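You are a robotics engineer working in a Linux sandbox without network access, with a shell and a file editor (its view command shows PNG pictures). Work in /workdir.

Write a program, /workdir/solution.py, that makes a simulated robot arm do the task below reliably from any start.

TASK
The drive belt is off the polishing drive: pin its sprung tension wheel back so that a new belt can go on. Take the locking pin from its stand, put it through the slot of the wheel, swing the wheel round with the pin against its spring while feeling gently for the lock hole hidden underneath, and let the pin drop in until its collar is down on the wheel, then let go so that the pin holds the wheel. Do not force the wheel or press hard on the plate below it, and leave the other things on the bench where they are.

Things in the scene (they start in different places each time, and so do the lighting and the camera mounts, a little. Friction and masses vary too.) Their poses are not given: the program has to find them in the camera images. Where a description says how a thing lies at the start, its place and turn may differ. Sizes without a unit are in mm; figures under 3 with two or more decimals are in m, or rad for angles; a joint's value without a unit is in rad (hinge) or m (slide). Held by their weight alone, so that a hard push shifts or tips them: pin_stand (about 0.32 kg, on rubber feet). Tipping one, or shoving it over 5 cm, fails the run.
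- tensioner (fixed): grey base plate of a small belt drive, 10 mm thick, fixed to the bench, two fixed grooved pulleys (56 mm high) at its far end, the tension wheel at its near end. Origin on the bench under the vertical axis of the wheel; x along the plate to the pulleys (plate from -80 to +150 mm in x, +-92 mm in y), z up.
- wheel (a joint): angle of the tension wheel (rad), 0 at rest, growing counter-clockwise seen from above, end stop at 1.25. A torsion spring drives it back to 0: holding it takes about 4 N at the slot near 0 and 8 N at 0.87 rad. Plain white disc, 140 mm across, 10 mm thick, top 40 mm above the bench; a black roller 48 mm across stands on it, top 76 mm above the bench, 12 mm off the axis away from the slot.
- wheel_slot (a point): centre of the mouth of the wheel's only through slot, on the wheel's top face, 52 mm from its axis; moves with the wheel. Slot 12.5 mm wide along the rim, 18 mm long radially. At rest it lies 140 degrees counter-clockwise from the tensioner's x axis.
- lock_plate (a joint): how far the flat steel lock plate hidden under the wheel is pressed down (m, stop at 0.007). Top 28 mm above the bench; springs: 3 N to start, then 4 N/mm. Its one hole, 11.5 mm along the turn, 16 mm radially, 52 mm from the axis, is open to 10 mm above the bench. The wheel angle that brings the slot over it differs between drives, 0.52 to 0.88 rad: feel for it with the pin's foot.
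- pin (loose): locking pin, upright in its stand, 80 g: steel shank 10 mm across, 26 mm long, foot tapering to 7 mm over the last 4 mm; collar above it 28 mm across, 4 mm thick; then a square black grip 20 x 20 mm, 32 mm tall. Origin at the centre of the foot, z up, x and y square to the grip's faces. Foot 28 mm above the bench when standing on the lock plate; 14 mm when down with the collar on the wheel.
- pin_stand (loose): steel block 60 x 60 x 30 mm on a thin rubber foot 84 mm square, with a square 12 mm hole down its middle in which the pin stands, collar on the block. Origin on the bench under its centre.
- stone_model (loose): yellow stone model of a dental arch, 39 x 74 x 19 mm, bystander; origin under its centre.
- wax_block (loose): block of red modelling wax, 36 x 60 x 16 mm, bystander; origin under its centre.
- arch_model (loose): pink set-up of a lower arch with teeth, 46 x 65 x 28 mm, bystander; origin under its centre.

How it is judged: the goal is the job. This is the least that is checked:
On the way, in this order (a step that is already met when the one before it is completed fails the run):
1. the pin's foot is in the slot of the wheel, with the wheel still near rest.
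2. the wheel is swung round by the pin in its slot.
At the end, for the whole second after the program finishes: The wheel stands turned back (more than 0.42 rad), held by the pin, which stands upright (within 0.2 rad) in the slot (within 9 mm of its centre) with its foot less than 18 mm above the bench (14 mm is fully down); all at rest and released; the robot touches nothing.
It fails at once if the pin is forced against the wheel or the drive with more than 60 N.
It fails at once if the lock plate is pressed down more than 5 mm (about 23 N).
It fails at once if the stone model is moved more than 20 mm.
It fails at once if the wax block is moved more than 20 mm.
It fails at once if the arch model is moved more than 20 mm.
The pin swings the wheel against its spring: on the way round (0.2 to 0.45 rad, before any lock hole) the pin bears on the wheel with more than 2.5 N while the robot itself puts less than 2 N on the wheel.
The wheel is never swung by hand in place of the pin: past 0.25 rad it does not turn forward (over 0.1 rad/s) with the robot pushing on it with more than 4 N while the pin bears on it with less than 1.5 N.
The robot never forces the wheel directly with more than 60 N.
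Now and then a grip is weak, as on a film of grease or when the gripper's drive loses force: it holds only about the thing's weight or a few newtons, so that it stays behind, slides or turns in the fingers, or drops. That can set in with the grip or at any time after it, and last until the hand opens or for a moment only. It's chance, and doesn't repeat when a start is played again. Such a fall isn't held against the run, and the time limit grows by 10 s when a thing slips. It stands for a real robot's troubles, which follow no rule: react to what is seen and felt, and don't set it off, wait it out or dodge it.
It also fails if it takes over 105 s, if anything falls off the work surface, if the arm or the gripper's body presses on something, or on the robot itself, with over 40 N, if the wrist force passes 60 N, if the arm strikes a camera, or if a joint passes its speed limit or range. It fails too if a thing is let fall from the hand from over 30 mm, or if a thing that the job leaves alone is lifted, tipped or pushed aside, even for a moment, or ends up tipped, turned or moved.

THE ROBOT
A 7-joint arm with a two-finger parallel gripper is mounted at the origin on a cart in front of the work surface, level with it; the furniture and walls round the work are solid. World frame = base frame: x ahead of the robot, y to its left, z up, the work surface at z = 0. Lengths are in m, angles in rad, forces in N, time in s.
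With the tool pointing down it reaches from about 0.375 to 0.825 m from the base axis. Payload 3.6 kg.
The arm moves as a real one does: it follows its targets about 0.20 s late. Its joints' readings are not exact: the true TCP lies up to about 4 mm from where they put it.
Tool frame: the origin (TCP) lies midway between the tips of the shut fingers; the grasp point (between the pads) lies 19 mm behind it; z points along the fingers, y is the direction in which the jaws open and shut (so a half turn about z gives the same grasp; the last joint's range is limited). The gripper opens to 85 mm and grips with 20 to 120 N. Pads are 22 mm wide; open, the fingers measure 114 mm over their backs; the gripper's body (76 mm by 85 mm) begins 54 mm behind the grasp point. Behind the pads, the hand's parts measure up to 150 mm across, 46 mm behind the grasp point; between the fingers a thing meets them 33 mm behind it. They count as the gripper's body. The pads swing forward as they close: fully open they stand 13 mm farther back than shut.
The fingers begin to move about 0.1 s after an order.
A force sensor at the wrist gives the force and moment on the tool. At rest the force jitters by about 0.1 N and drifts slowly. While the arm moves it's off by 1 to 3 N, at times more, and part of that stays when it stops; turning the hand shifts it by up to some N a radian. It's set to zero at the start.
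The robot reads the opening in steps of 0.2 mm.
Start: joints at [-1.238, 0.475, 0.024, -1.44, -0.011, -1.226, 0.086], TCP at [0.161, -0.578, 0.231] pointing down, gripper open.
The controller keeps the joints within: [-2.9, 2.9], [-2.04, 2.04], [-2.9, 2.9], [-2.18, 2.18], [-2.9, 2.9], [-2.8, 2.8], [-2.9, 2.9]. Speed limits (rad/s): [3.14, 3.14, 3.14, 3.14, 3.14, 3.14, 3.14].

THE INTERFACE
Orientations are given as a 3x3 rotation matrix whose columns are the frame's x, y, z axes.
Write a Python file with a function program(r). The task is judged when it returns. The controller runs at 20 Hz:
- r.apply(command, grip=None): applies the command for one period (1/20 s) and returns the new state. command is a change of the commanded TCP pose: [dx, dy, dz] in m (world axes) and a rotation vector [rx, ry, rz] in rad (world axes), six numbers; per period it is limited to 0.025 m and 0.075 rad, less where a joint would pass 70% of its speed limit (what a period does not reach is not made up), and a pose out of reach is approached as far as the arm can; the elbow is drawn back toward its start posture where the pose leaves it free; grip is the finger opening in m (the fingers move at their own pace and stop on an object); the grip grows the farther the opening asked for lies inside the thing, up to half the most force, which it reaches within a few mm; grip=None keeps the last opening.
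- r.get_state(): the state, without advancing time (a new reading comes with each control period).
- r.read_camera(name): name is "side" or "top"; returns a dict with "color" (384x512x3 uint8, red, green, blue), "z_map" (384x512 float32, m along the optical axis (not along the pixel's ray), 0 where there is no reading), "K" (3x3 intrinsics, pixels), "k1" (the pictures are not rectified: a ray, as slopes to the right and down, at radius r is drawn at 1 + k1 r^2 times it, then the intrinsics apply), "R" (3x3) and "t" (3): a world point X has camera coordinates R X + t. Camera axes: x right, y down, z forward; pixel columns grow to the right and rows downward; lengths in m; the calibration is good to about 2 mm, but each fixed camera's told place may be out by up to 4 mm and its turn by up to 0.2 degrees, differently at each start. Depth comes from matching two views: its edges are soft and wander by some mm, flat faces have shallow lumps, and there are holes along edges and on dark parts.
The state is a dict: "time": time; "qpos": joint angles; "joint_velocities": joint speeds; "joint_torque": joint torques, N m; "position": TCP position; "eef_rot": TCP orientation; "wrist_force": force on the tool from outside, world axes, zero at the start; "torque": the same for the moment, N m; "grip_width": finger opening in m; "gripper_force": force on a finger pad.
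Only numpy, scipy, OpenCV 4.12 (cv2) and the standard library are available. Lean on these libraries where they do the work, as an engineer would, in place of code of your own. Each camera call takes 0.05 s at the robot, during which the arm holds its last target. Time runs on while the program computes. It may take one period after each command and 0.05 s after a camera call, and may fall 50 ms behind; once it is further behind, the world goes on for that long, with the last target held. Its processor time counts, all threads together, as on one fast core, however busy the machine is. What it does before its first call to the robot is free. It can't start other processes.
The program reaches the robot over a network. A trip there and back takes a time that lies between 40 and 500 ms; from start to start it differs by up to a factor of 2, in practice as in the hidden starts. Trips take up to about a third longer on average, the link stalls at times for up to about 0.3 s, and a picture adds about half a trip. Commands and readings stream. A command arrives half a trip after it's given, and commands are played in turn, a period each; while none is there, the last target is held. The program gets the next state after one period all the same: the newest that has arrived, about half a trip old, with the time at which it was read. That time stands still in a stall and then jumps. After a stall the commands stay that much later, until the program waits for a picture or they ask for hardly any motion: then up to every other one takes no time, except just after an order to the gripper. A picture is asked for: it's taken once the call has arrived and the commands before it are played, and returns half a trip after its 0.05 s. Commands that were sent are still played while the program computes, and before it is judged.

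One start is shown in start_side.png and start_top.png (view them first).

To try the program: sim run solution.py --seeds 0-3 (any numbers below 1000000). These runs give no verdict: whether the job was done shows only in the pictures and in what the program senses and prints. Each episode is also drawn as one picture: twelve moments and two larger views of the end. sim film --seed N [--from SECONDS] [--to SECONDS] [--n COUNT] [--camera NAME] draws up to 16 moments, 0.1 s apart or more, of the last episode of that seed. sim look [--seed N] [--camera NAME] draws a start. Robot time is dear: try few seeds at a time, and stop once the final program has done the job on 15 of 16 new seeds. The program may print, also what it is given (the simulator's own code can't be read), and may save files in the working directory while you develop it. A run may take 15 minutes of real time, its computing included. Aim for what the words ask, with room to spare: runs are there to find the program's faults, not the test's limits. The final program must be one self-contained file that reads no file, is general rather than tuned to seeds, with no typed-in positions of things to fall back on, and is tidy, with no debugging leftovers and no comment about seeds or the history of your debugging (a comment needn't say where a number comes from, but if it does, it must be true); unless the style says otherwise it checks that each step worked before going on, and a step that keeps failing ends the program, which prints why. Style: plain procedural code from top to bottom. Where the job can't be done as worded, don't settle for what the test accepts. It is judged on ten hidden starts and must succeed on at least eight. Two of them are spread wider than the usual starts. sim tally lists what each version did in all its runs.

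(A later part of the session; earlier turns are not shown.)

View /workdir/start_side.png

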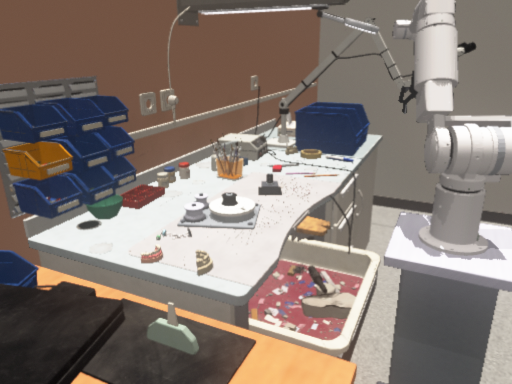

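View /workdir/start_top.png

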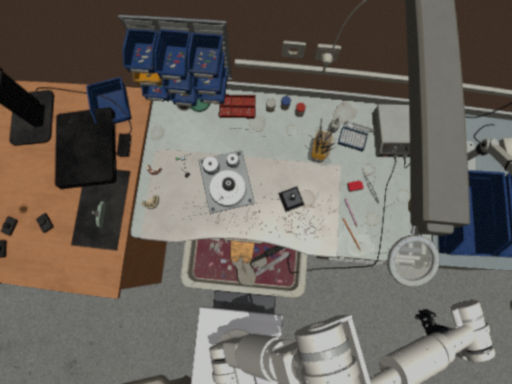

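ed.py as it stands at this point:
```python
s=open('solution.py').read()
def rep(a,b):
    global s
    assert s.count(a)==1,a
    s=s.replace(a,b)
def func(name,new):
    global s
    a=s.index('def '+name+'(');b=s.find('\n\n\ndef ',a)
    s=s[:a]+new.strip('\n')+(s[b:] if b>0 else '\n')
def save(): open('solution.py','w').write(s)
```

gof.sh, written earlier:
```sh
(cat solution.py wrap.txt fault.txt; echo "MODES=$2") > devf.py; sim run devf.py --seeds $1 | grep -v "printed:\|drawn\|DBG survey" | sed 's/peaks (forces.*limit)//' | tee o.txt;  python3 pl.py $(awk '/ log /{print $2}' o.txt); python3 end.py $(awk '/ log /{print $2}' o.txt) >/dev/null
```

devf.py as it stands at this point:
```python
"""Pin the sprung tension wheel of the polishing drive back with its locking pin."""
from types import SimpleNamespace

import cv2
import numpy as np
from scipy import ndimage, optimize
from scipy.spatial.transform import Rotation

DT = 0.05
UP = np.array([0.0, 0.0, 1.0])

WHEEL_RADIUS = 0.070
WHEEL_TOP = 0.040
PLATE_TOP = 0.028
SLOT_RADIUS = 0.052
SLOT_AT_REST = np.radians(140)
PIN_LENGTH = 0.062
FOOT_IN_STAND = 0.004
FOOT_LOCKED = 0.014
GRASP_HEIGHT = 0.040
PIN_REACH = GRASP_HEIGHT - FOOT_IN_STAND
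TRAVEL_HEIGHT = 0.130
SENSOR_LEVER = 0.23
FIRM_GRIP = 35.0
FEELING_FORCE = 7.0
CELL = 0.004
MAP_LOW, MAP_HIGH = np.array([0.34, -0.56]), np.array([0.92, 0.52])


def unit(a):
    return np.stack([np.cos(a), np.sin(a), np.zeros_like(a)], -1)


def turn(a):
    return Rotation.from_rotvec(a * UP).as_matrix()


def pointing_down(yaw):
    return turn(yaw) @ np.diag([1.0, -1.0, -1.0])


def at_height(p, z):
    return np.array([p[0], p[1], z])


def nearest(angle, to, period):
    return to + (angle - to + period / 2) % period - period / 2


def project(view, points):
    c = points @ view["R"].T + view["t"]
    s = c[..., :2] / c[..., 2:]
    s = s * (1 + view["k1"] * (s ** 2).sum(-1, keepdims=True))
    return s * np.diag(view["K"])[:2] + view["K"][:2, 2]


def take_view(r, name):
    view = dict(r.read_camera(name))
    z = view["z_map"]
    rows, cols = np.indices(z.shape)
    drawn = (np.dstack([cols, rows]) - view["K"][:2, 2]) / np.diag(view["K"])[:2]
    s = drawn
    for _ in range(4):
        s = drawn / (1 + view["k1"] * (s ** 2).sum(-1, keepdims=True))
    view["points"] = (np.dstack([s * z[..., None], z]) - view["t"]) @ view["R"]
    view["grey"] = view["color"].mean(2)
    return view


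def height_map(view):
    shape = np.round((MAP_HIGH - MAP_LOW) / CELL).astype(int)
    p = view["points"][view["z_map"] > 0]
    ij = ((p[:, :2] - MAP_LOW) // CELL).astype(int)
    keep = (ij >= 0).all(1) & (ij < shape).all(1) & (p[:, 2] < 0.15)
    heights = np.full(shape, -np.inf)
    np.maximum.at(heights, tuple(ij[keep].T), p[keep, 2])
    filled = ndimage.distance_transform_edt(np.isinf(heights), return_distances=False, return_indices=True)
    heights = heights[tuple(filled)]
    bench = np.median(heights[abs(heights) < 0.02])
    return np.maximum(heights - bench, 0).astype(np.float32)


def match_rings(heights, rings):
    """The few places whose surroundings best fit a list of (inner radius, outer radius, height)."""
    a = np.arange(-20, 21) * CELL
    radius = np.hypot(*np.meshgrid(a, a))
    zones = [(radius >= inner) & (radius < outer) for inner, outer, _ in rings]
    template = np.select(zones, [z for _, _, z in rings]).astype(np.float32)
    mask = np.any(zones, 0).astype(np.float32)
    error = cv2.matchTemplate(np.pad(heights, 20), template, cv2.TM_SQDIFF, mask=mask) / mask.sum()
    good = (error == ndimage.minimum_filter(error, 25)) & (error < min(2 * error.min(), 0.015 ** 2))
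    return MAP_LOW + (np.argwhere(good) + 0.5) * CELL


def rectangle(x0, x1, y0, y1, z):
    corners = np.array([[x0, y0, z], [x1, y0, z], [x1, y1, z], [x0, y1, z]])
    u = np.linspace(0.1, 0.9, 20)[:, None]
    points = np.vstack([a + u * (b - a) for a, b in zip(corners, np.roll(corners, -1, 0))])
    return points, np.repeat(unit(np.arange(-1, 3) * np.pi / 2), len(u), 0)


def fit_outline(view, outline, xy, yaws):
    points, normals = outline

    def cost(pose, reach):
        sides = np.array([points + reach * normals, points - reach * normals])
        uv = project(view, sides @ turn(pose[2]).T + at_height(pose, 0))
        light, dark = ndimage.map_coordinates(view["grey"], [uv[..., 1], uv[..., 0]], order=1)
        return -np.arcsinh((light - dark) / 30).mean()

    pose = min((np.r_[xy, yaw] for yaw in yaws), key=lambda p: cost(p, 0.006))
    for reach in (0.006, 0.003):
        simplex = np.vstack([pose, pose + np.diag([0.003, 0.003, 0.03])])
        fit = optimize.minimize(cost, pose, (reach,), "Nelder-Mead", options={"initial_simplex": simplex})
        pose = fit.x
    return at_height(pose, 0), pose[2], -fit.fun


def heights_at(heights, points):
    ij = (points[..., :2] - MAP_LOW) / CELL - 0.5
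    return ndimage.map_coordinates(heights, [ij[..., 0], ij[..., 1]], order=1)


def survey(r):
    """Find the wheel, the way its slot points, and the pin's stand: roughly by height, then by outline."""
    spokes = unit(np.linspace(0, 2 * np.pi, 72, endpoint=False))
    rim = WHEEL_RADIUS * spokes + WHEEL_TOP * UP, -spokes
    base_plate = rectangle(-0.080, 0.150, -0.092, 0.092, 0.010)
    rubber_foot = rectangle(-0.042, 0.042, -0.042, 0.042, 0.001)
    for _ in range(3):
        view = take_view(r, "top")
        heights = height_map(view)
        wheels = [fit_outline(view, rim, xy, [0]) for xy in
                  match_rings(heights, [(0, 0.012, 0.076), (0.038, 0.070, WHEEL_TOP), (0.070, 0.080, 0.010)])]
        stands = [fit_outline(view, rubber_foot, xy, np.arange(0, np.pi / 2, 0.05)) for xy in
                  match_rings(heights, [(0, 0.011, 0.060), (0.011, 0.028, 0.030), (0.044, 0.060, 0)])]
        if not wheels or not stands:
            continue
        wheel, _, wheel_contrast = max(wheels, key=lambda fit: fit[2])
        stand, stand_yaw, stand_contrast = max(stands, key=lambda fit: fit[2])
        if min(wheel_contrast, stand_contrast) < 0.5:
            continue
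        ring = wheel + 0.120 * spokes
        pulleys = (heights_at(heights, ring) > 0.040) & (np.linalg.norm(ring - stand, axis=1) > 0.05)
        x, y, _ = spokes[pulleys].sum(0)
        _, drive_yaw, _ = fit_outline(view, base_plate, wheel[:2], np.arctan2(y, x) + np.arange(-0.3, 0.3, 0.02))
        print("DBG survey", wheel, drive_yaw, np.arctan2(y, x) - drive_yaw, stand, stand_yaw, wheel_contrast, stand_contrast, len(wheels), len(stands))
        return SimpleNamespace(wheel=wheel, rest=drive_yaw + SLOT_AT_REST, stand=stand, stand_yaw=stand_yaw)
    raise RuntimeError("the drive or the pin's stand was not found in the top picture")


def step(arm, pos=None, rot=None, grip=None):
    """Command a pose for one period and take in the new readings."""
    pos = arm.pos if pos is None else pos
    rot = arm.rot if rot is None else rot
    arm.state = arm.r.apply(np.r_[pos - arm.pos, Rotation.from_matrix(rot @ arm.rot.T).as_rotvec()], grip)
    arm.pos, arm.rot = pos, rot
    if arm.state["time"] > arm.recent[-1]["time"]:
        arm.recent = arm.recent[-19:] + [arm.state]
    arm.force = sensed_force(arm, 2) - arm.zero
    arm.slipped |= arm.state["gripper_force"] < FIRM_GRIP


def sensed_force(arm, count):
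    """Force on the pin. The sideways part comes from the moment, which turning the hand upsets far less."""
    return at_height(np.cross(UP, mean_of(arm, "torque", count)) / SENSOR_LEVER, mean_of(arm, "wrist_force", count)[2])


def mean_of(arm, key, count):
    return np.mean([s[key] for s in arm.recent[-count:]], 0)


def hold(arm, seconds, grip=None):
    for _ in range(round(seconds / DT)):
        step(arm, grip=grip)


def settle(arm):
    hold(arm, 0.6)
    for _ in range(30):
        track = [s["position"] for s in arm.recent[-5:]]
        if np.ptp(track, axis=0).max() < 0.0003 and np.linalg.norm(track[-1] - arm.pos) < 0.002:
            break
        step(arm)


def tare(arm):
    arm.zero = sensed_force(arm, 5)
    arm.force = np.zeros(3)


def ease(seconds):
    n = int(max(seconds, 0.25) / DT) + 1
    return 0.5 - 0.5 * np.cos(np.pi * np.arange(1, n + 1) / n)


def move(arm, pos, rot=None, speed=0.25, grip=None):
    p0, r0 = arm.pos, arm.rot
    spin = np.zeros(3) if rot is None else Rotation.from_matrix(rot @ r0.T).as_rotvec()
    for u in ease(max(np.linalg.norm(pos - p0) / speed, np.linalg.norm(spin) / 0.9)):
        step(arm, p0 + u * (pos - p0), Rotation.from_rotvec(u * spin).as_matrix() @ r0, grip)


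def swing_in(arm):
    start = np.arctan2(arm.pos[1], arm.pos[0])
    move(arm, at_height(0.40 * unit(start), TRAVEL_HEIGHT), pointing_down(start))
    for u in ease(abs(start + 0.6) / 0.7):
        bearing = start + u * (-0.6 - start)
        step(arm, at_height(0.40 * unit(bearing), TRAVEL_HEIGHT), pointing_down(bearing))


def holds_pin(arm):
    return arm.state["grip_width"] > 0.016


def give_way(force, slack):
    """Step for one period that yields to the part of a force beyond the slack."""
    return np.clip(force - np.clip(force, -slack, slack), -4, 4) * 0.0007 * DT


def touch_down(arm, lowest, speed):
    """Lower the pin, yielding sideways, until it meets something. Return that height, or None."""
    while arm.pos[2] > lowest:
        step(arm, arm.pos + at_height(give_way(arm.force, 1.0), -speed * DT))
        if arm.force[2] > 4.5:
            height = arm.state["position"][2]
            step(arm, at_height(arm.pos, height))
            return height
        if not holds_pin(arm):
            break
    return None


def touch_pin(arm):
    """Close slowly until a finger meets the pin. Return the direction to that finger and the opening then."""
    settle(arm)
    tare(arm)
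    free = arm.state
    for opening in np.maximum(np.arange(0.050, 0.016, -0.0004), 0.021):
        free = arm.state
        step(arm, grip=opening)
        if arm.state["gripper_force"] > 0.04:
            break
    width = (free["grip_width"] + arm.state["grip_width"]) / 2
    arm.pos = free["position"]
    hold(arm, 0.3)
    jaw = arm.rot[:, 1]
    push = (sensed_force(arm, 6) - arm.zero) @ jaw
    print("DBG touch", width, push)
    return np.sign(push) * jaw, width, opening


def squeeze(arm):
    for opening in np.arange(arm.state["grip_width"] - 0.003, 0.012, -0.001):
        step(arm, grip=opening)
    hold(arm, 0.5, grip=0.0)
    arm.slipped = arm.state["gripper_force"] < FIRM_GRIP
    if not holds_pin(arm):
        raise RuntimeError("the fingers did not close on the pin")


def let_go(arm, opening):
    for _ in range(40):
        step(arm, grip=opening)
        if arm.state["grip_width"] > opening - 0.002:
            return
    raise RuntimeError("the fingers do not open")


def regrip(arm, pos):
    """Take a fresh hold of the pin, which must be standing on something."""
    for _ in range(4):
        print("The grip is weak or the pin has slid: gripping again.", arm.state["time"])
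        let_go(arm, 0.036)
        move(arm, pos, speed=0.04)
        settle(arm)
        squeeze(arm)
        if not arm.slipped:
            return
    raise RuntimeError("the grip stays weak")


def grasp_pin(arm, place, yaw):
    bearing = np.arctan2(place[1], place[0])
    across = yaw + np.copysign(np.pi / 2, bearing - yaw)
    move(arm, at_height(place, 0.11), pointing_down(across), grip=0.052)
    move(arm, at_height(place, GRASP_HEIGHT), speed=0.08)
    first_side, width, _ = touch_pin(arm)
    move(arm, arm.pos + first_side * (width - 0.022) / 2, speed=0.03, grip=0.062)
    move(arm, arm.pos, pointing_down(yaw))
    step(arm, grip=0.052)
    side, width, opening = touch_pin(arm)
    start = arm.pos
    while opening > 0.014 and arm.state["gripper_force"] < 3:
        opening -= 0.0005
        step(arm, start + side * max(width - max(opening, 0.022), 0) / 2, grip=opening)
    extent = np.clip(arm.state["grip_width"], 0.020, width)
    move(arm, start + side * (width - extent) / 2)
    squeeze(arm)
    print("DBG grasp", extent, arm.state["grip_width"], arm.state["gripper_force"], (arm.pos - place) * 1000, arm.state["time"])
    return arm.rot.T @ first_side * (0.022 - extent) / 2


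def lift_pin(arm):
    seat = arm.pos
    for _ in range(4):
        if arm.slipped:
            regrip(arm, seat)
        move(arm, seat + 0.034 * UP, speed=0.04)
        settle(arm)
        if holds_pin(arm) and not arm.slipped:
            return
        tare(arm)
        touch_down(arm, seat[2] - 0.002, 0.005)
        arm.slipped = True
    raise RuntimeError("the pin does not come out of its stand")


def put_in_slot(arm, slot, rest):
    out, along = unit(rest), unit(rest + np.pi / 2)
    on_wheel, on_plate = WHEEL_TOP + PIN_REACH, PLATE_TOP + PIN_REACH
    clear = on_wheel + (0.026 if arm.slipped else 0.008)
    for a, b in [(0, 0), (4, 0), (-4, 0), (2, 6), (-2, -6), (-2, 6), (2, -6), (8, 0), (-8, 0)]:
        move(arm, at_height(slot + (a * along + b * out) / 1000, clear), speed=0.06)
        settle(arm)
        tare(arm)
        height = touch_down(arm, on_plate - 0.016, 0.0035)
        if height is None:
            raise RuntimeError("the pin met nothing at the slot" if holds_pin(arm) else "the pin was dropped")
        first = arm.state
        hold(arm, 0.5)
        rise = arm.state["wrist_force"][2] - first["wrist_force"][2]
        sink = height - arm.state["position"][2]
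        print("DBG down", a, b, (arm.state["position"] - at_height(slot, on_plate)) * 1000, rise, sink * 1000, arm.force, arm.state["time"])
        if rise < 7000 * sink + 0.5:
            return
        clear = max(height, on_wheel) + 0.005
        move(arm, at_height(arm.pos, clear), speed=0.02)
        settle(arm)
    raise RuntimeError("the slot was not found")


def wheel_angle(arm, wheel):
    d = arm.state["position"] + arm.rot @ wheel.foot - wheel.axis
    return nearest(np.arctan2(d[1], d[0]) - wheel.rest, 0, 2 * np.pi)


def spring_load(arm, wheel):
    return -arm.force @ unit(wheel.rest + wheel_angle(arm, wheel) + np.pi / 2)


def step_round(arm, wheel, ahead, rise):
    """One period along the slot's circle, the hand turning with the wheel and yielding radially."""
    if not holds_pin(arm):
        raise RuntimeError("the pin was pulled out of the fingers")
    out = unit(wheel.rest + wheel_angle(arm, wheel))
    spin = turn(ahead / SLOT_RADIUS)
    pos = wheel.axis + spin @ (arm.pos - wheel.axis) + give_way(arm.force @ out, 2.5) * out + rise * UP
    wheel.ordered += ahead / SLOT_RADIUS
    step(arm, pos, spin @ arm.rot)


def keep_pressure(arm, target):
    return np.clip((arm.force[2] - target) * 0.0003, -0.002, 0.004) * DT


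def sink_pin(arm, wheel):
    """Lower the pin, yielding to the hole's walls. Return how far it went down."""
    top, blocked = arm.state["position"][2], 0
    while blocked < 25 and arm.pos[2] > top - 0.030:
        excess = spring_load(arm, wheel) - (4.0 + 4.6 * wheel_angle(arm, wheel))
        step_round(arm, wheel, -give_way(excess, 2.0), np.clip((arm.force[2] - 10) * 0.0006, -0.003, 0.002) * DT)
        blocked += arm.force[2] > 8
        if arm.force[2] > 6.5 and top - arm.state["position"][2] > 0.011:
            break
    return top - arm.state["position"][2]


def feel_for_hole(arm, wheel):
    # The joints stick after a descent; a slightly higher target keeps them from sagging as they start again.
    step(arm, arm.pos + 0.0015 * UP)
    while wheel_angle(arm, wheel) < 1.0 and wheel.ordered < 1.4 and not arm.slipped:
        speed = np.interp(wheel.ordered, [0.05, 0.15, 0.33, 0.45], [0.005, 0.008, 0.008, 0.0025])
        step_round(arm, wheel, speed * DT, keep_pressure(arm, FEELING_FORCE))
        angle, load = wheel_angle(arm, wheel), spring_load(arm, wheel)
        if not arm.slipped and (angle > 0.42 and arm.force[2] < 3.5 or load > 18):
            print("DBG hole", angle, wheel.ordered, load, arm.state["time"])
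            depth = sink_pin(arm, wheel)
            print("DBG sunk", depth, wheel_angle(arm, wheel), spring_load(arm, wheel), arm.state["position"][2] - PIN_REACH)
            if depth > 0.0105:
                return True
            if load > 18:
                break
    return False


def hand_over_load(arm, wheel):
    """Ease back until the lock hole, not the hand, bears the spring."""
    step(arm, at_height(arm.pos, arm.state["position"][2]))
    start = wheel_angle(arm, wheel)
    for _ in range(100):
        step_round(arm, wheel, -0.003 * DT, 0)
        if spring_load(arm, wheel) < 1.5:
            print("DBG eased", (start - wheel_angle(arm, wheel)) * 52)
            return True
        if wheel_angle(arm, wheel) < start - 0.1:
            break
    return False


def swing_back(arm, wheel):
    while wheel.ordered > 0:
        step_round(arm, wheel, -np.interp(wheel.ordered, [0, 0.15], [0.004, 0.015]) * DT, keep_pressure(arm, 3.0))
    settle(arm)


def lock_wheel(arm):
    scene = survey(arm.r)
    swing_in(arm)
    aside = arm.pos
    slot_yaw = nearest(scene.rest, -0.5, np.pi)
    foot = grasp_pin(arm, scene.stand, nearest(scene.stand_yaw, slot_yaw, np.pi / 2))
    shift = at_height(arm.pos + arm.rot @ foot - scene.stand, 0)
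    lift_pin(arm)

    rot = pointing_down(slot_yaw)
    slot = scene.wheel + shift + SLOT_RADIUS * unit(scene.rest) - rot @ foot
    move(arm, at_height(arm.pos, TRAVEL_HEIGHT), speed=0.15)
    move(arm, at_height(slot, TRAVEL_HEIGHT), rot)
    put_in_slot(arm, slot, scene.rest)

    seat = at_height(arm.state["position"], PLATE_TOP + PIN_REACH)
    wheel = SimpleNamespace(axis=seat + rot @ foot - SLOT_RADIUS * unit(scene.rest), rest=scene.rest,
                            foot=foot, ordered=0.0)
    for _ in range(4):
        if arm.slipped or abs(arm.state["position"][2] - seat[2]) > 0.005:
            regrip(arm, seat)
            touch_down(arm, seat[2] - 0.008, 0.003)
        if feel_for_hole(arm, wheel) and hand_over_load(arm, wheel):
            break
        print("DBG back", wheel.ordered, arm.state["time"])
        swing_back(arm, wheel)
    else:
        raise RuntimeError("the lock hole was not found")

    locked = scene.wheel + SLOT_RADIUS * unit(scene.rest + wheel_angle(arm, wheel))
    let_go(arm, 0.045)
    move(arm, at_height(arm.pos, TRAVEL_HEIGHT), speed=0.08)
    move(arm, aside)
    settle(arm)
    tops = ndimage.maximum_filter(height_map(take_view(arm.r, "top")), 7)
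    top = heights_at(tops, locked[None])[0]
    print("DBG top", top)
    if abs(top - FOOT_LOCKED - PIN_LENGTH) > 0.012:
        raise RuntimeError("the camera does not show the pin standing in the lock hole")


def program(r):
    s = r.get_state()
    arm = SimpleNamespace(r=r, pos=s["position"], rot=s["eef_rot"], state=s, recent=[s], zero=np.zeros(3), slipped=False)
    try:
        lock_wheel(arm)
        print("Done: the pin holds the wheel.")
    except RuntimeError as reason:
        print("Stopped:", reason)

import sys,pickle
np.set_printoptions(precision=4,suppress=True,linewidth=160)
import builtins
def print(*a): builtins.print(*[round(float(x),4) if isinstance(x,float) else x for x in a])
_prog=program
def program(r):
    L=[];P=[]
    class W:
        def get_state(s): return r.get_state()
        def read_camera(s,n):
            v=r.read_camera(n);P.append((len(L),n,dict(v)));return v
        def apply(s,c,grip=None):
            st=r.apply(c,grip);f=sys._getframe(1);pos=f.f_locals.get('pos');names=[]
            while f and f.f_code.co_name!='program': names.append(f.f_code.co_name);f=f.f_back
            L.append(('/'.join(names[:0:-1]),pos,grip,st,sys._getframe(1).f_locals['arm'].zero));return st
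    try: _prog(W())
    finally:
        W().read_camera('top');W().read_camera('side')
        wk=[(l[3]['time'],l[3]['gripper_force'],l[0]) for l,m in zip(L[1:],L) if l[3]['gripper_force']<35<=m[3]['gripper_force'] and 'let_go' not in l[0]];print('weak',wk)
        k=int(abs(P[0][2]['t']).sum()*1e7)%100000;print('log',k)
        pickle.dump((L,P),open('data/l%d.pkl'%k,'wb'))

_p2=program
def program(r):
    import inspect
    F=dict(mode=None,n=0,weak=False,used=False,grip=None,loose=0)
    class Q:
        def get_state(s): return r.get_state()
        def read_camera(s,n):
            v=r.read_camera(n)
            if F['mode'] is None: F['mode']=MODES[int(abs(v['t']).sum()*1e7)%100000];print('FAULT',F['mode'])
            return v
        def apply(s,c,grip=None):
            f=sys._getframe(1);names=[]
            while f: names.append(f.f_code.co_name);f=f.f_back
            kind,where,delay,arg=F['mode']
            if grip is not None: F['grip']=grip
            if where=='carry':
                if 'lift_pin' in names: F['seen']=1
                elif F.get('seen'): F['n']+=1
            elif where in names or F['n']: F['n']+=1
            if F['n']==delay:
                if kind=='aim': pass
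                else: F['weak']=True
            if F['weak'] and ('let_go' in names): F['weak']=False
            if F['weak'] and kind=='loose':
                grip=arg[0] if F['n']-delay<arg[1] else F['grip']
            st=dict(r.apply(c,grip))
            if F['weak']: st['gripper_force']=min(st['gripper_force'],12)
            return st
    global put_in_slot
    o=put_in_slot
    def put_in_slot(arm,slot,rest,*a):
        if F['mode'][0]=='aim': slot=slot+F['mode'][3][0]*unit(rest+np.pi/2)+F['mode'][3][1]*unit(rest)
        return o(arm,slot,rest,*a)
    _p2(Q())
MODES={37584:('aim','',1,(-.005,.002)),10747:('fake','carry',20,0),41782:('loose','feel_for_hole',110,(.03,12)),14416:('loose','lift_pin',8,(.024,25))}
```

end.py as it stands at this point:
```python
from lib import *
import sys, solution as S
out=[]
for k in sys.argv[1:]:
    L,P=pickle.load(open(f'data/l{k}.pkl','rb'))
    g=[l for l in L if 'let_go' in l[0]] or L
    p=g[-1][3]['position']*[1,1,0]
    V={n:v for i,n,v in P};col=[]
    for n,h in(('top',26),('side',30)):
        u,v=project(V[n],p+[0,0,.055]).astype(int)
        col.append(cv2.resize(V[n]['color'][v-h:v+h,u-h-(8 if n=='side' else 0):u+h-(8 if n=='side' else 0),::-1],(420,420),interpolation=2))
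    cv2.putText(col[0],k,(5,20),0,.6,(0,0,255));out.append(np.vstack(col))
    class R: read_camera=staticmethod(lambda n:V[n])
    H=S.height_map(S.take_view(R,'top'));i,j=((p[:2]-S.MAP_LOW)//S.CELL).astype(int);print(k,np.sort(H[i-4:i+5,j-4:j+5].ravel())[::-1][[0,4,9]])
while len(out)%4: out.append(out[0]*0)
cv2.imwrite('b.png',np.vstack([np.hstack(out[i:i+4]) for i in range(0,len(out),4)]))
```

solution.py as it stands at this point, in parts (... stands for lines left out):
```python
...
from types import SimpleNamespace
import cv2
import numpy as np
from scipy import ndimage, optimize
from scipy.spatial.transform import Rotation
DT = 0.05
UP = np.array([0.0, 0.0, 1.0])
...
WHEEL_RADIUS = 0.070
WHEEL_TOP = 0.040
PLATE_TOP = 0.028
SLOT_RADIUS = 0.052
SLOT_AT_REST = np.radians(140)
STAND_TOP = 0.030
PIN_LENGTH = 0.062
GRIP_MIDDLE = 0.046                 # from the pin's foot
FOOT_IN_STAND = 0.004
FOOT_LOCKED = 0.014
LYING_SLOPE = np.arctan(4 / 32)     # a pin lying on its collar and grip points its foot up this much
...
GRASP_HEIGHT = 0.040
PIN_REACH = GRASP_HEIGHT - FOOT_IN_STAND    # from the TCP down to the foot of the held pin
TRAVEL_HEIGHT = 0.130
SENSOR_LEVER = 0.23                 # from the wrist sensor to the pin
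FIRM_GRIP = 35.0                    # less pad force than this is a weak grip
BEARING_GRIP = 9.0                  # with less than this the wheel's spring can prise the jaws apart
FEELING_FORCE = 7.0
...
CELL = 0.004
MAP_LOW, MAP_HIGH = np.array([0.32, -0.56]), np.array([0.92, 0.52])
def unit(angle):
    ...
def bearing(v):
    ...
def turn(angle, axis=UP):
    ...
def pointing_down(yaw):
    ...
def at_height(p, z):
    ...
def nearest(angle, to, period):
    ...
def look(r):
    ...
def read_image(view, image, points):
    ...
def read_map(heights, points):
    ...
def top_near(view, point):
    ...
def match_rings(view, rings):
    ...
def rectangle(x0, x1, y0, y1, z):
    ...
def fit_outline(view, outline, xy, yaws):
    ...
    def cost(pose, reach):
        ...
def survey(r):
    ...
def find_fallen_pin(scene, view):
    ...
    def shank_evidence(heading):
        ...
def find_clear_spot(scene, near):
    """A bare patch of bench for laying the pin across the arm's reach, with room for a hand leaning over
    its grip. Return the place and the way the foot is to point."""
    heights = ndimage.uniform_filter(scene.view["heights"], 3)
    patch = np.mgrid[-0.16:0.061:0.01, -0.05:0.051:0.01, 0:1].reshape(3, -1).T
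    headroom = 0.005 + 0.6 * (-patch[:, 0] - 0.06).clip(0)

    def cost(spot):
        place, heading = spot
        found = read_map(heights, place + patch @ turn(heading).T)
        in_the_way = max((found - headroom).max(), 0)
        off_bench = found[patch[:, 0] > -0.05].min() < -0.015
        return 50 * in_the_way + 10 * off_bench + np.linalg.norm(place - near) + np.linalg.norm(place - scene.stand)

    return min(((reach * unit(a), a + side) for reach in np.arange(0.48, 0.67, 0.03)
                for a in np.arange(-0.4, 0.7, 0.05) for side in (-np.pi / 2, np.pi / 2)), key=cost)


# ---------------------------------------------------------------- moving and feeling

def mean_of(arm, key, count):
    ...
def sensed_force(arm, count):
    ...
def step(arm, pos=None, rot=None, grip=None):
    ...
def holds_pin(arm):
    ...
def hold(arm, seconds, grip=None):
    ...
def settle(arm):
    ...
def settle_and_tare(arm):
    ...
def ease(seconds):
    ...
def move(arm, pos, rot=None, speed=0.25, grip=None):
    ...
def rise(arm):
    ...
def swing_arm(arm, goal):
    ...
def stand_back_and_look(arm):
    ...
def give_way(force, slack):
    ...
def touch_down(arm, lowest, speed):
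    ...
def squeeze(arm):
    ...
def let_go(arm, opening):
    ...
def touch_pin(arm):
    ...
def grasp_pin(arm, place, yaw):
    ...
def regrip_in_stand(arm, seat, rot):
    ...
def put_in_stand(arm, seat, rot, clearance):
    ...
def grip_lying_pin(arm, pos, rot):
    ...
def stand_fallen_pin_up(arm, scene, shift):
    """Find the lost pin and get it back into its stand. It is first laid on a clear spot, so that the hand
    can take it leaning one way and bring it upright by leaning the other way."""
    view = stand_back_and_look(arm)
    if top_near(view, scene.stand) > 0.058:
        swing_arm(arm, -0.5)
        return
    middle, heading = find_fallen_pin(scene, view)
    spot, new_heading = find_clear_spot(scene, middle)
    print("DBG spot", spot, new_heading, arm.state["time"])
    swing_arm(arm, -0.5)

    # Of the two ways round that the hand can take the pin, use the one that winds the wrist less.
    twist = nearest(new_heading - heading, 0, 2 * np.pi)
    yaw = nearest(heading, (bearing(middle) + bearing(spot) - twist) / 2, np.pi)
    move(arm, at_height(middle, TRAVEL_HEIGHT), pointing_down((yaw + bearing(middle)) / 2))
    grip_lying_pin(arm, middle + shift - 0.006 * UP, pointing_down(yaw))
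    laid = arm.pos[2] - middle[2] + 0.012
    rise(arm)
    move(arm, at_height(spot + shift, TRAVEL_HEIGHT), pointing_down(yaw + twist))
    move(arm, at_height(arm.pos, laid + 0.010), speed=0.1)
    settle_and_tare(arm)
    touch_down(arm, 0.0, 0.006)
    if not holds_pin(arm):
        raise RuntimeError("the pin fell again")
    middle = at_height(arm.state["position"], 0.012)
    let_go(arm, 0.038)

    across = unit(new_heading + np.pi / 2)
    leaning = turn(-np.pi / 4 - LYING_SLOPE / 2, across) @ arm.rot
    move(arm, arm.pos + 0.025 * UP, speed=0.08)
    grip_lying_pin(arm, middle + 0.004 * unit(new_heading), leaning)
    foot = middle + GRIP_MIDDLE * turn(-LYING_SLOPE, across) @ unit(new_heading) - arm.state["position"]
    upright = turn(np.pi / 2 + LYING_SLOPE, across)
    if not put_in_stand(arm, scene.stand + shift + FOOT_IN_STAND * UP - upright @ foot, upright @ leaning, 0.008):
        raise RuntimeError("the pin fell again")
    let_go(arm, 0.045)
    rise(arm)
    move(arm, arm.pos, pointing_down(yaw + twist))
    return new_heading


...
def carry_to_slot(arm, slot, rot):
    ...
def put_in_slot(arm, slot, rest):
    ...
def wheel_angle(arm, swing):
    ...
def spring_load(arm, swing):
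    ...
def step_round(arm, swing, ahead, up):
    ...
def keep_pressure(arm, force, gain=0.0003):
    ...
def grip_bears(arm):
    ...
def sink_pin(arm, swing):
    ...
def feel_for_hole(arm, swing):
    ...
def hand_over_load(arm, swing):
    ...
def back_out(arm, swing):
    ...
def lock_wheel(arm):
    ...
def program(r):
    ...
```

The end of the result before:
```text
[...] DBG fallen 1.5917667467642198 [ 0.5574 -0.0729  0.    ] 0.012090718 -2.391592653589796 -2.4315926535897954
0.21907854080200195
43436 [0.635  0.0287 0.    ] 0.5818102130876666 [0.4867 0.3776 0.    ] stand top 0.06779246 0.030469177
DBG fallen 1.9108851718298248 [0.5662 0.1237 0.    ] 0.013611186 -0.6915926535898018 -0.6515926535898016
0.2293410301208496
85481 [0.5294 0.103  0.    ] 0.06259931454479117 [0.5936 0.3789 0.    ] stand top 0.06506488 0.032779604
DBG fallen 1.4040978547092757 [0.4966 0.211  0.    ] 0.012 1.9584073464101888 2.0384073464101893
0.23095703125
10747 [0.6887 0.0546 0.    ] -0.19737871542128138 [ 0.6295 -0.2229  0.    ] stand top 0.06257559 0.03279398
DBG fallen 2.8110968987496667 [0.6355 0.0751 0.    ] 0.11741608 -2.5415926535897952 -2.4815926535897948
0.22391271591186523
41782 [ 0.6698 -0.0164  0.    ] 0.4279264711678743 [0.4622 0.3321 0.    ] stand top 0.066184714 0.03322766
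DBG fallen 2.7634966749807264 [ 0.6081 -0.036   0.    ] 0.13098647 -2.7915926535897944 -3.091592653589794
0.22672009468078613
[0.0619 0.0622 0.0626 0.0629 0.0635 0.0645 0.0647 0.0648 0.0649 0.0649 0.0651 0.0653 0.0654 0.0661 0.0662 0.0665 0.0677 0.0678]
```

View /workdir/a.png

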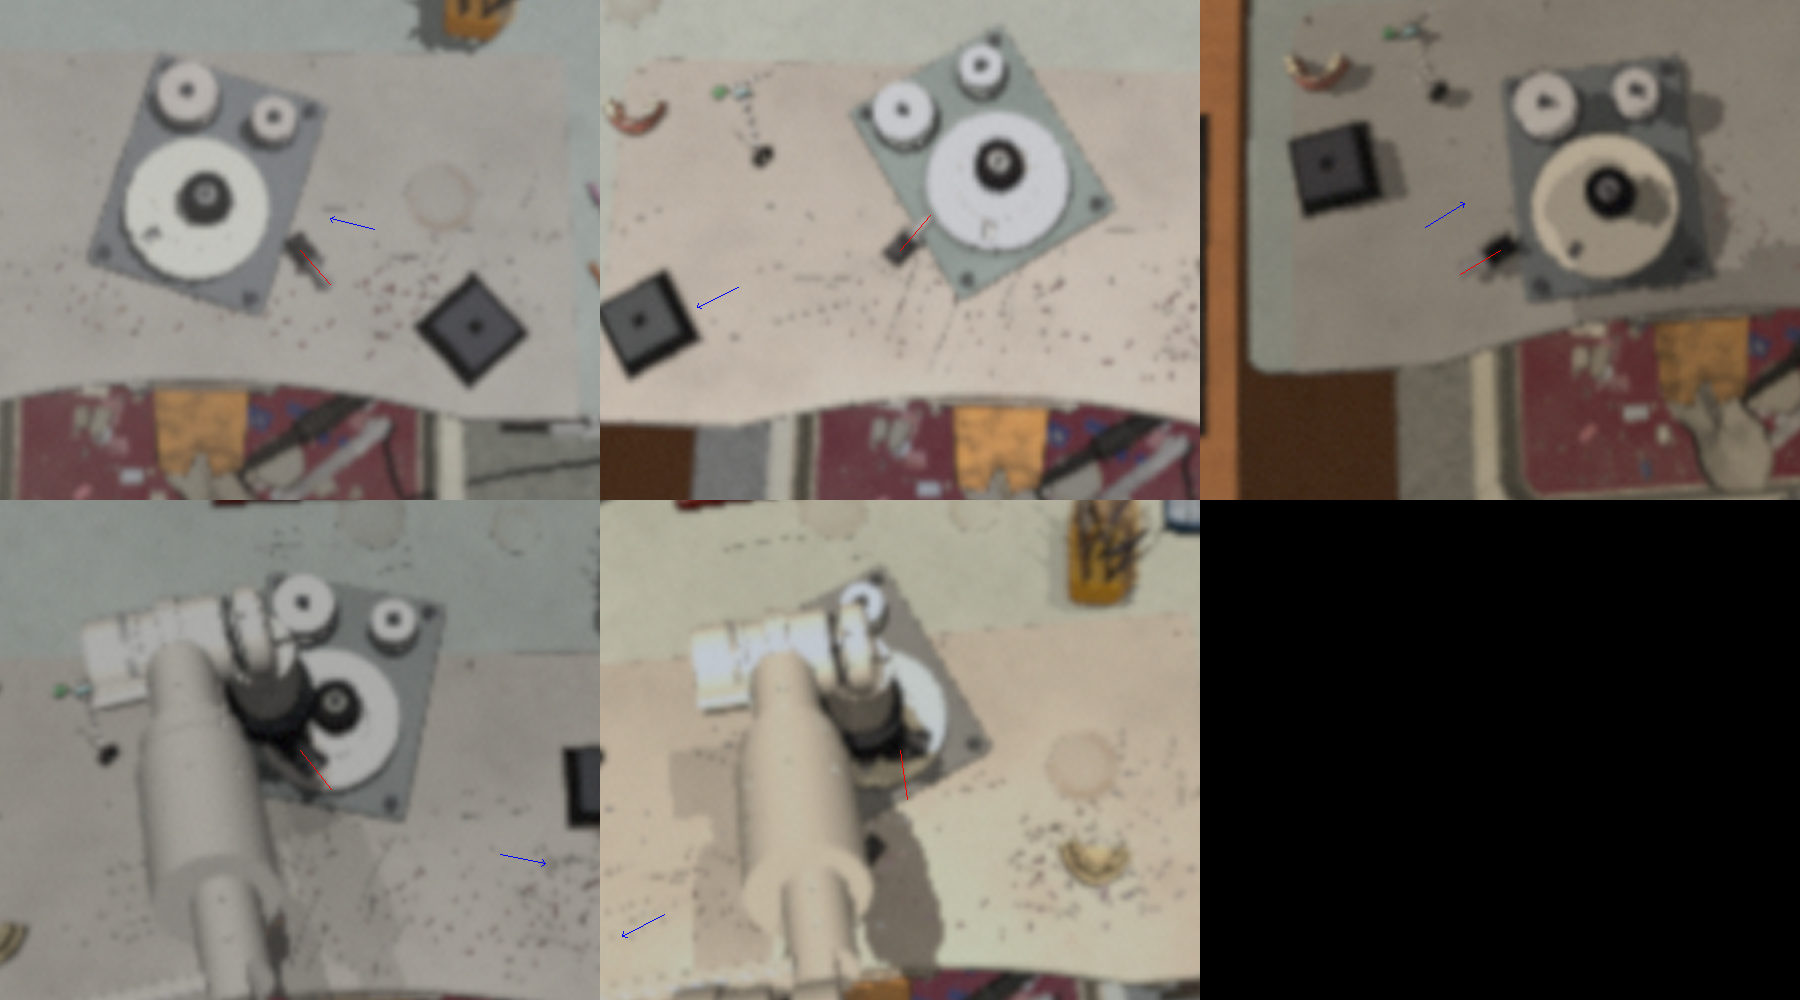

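```bash
cd /workdir; python3 - <<'E'
from ed import *
rep("top_near(view, scene.stand) > 0.058","top_near(view, scene.stand) > top_near(scene.view, scene.stand) - 0.007")
rep('''    return min(((reach * unit(a), a + side) for reach in np.arange(0.48, 0.67, 0.03)
                for a in np.arange(-0.4, 0.7, 0.05) for side in (-np.pi / 2, np.pi / 2)), key=cost)''','''    # At the stand the hand will lean the way the foot points, which must not be towards the lamps on the right.
    sides = [np.pi / 2] if scene.stand[1] < 0 else [np.pi / 2, -np.pi / 2]
    return min(((reach * unit(a), a + side) for reach in np.arange(0.48, 0.67, 0.03)
                for a in np.arange(-0.4, 0.7, 0.05) for side in sides), key=cost)''')
rep('''    if not put_in_stand(arm, scene.stand + shift''','''    move(arm, arm.pos + 0.03 * UP, speed=0.08)
    move(arm, at_height(arm.pos, TRAVEL_HEIGHT), pointing_down(yaw + twist))
    if not put_in_stand(arm, scene.stand + shift''')
save()
import pickle,cv2
L,P=pickle.load(open('data/l72761.pkl','rb'));cv2.imwrite('c.png',cv2.resize(P[-2][2]['color'][110:300,140:380,::-1],None,fx=4,fy=4,interpolation=2))
f=open('fault.txt').read()
f=f.replace("""                if 'lift_pin' in names: F['seen']=1
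                elif F.get('seen'): F['n']+=1""","""                if 'carry_to_slot' in names and 'rise' in names or F['n']: F['n']+=1""")
f=f.replace("('let_go' in names)","('let_go' in names or 'look' in names or 'swing_arm' in names or (grip or 0)>.025)").replace("min(st['gripper_force'],12)","min(st['gripper_force'],arg if kind=='fake' else 3)")
open('fault.txt','w').write(f)
e=open('end.py').read()
e='\n'.join(l for l in e.split('\n') if 'class R' not in l and 'S.height_map' not in l);open('end.py','w').write(e)
E
bash gof.sh 20-23 "{72761:('fake','carry',15,12),34483:('loose','carry',20,(.026,10)),43436:('loose','carry',24,(.026,10)),85481:('loose','carry',16,(.026,10))}"
```

View /workdir/c.png

```text
seed 20: ran (74.19 s, 0.05 s of it while the program computed)
  : {'wrist_N': 16.36, 'joint_speed': 0.5}
    FAULT ('fake', 'carry', 15, 12)
    DBG grasp 0.0261 0.0234 58.6138 [ 2.7449  2.6575 40.2175] [-0.1602 -0.2596  5.7798] 17.35
    Putting the pin back for a fresh grip (least pad force 12 N).
    DBG stand 0 0 [0.  0.  4.7] [ 0.007  -0.0065  0.2656] 29.0583
    DBG down 0 0 [-0.0224 -0.0418 -1.2987] 2.0824 0.5421 [-0.2473  0.4852  8.0275] 44.8
    DBG hole 0.42 0.5307 5.7842 50.05
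    DBG hole 0.8015 0.925 5.0526 60.35
    Done: the pin holds the wheel at 0.81 rad; its top is seen 77 mm above the bench.
    weak [(19.7083, 12, 'lock_wheel/carry_to_slot/move')]
    log 72761
seed 21: ran (103.85 s, 0.11 s of it while the program computed)
  : {'wrist_N': 20.24, 'joint_speed': 0.48}
    FAULT ('loose', 'carry', 20, (0.026, 10))
    DBG grasp 0.0213 0.0195 58.6185 [-3.4861 -5.9676 40.2485] [0.0503 0.0717 5.123 ] 17.325
    The pin has left the fingers: looking for it.
    DBG fallen 1.7115 [ 0.5299 -0.0686  0.    ] 0.019998038 1.8084 1.8084
    DBG spot [ 0.5813 -0.1484  0.    ] 1.3208 24.175
    DBG lying [ 0.      0.     -0.0004] [0.0399 0.2922 8.9108] 0.0184 [-0.0061  0.6458 -0.0695 -1.8311  0.0683 -0.671   1.2202] 33.625
    DBG lying [ 0.      0.     -0.0004] [0.3431 1.3787 2.647 ] 0.0182 [-0.822   0.9148  0.3913 -1.5027  0.5629 -1.1102  0.9455] 45.5667
    DBG stand 0 0 [ 0.     -0.0422 34.3391] [-1.005  -1.8335  6.8032] 50.5167
    DBG stand 4 0 [0.9896 3.8756 9.4137] [-0.6755 -2.0382  7.4612] 57.7583
    DBG down 0 0 [ 0.0436  0.0274 -1.3706] 2.1235 0.6135 [-0.3135  0.8816  7.5419] 78.525
    DBG hole 0.7093 0.8072 6.3956 89.5167
    Done: the pin holds the wheel at 0.72 rad; its top is seen 75 mm above the bench.
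    weak [(19.975, 3, 'lock_wheel/carry_to_slot/move')]
    log 34483
seed 22: stopped at 105.01 s: out of time (105.01 s, 0.16 s of it while the program computed)
  : {'wrist_N': 34.5, 'joint_speed': 0.4}
    FAULT ('loose', 'carry', 24, (0.026, 10))
    DBG grasp 0.02 0.019 58.6388 [ 3.7319 -1.8554 40.2409] [-0.9969  0.8709  3.8609] 21.0917
    Putting the pin back for a fresh grip (least pad force 0 N).
    DBG stand 0 0 [ 0.  0. 46.] [0. 0. 0.] 28.8333
    The pin has left the fingers: looking for it.
    DBG fallen 1.6115 [0.5606 0.1096 0.    ] 0.012 1.0584 1.0384
    DBG spot [0.525 0.222 0.   ] 1.9708 32.75
    DBG lying [ 0.  0. -0.] [ 0.1901 -0.7445 34.1488] 0.0204 [ 0.2861  0.6944 -0.0175 -1.723   0.0009 -0.717  -0.7655] 42.7
    DBG lying [ 0.      0.     -0.0004] [0.0743 0.2465 0.6282] 0.0184 [-0.1815  0.8814  0.3799 -1.5843  0.5889 -1.0755 -2.2413] 55.3583
    DBG stand 0 0 [ 0.     -0.0771 30.1069] [ 0.8649 -3.4264  6.6121] 61.0
    DBG stand 4 0 [ 1.5577 -3.7086 31.0626] [ 1.2529 -3.727   7.4   ] 64.4083
    DBG stand -4 0 [-1.5577  3.5959 30.2491] [ 1.2502 -3.9921  6.6891] 69.1917
    DBG stand 0 4 [ 3.6842  1.5021 31.1039] [ 1.293  -4.1287  6.6966] 73.2083
    DBG stand 0 -4 [-3.4898 -1.5599  4.9039] [0.3584 0.5107 1.6715] 80.2417
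    The grip is weak: gripping again.
seed 23: stopped at 105.01 s: out of time (105.01 s, 0.11 s of it while the program computed)
  : {'wrist_N': 31.27, 'joint_speed': 0.43}
    FAULT ('loose', 'carry', 16, (0.026, 10))
    DBG grasp 0.0217 0.0199 58.8862 [ 0.4614  0.0276 40.2177] [-0.106   0.1262  9.1378] 19.6583
    Putting the pin back for a fresh grip (least pad force 0 N).
    DBG stand 0 0 [ 0.  0. 46.] [0. 0. 0.] 26.8583
    The pin has left the fingers: looking for it.
    DBG fallen 1.3243 [0.5671 0.2162 0.    ] 0.01296919 0.8584 0.8384
    DBG spot [0.5265 0.2877 0.    ] -1.0708 31.9
    DBG lying [ 0.      0.     -0.0004] [ 0.1602 -0.8446 25.9211] 0.0184 [ 0.429   0.735   0.0147 -1.6298 -0.0255 -0.7705 -0.3766] 41.7167
    DBG lying [ 0.      0.     -0.0004] [-0.2482  0.4535 -0.8349] 0.0186 [ 1.1188  1.0401 -0.3295 -1.5553 -0.5713 -1.0261  2.3834] 56.7667
    DBG stand 0 0 [-0.5395  0.7444 16.7323] [-4.146   4.6723  4.9247] 64.2167
    DBG down 0 0 [ 0.0972  0.0091 -1.8901] 2.0924 0.6215 [-1.7791 -0.2081  7.9461] 84.9167
    DBG hole 0.7346 0.8937 7.2438 97.7167
4 run
```

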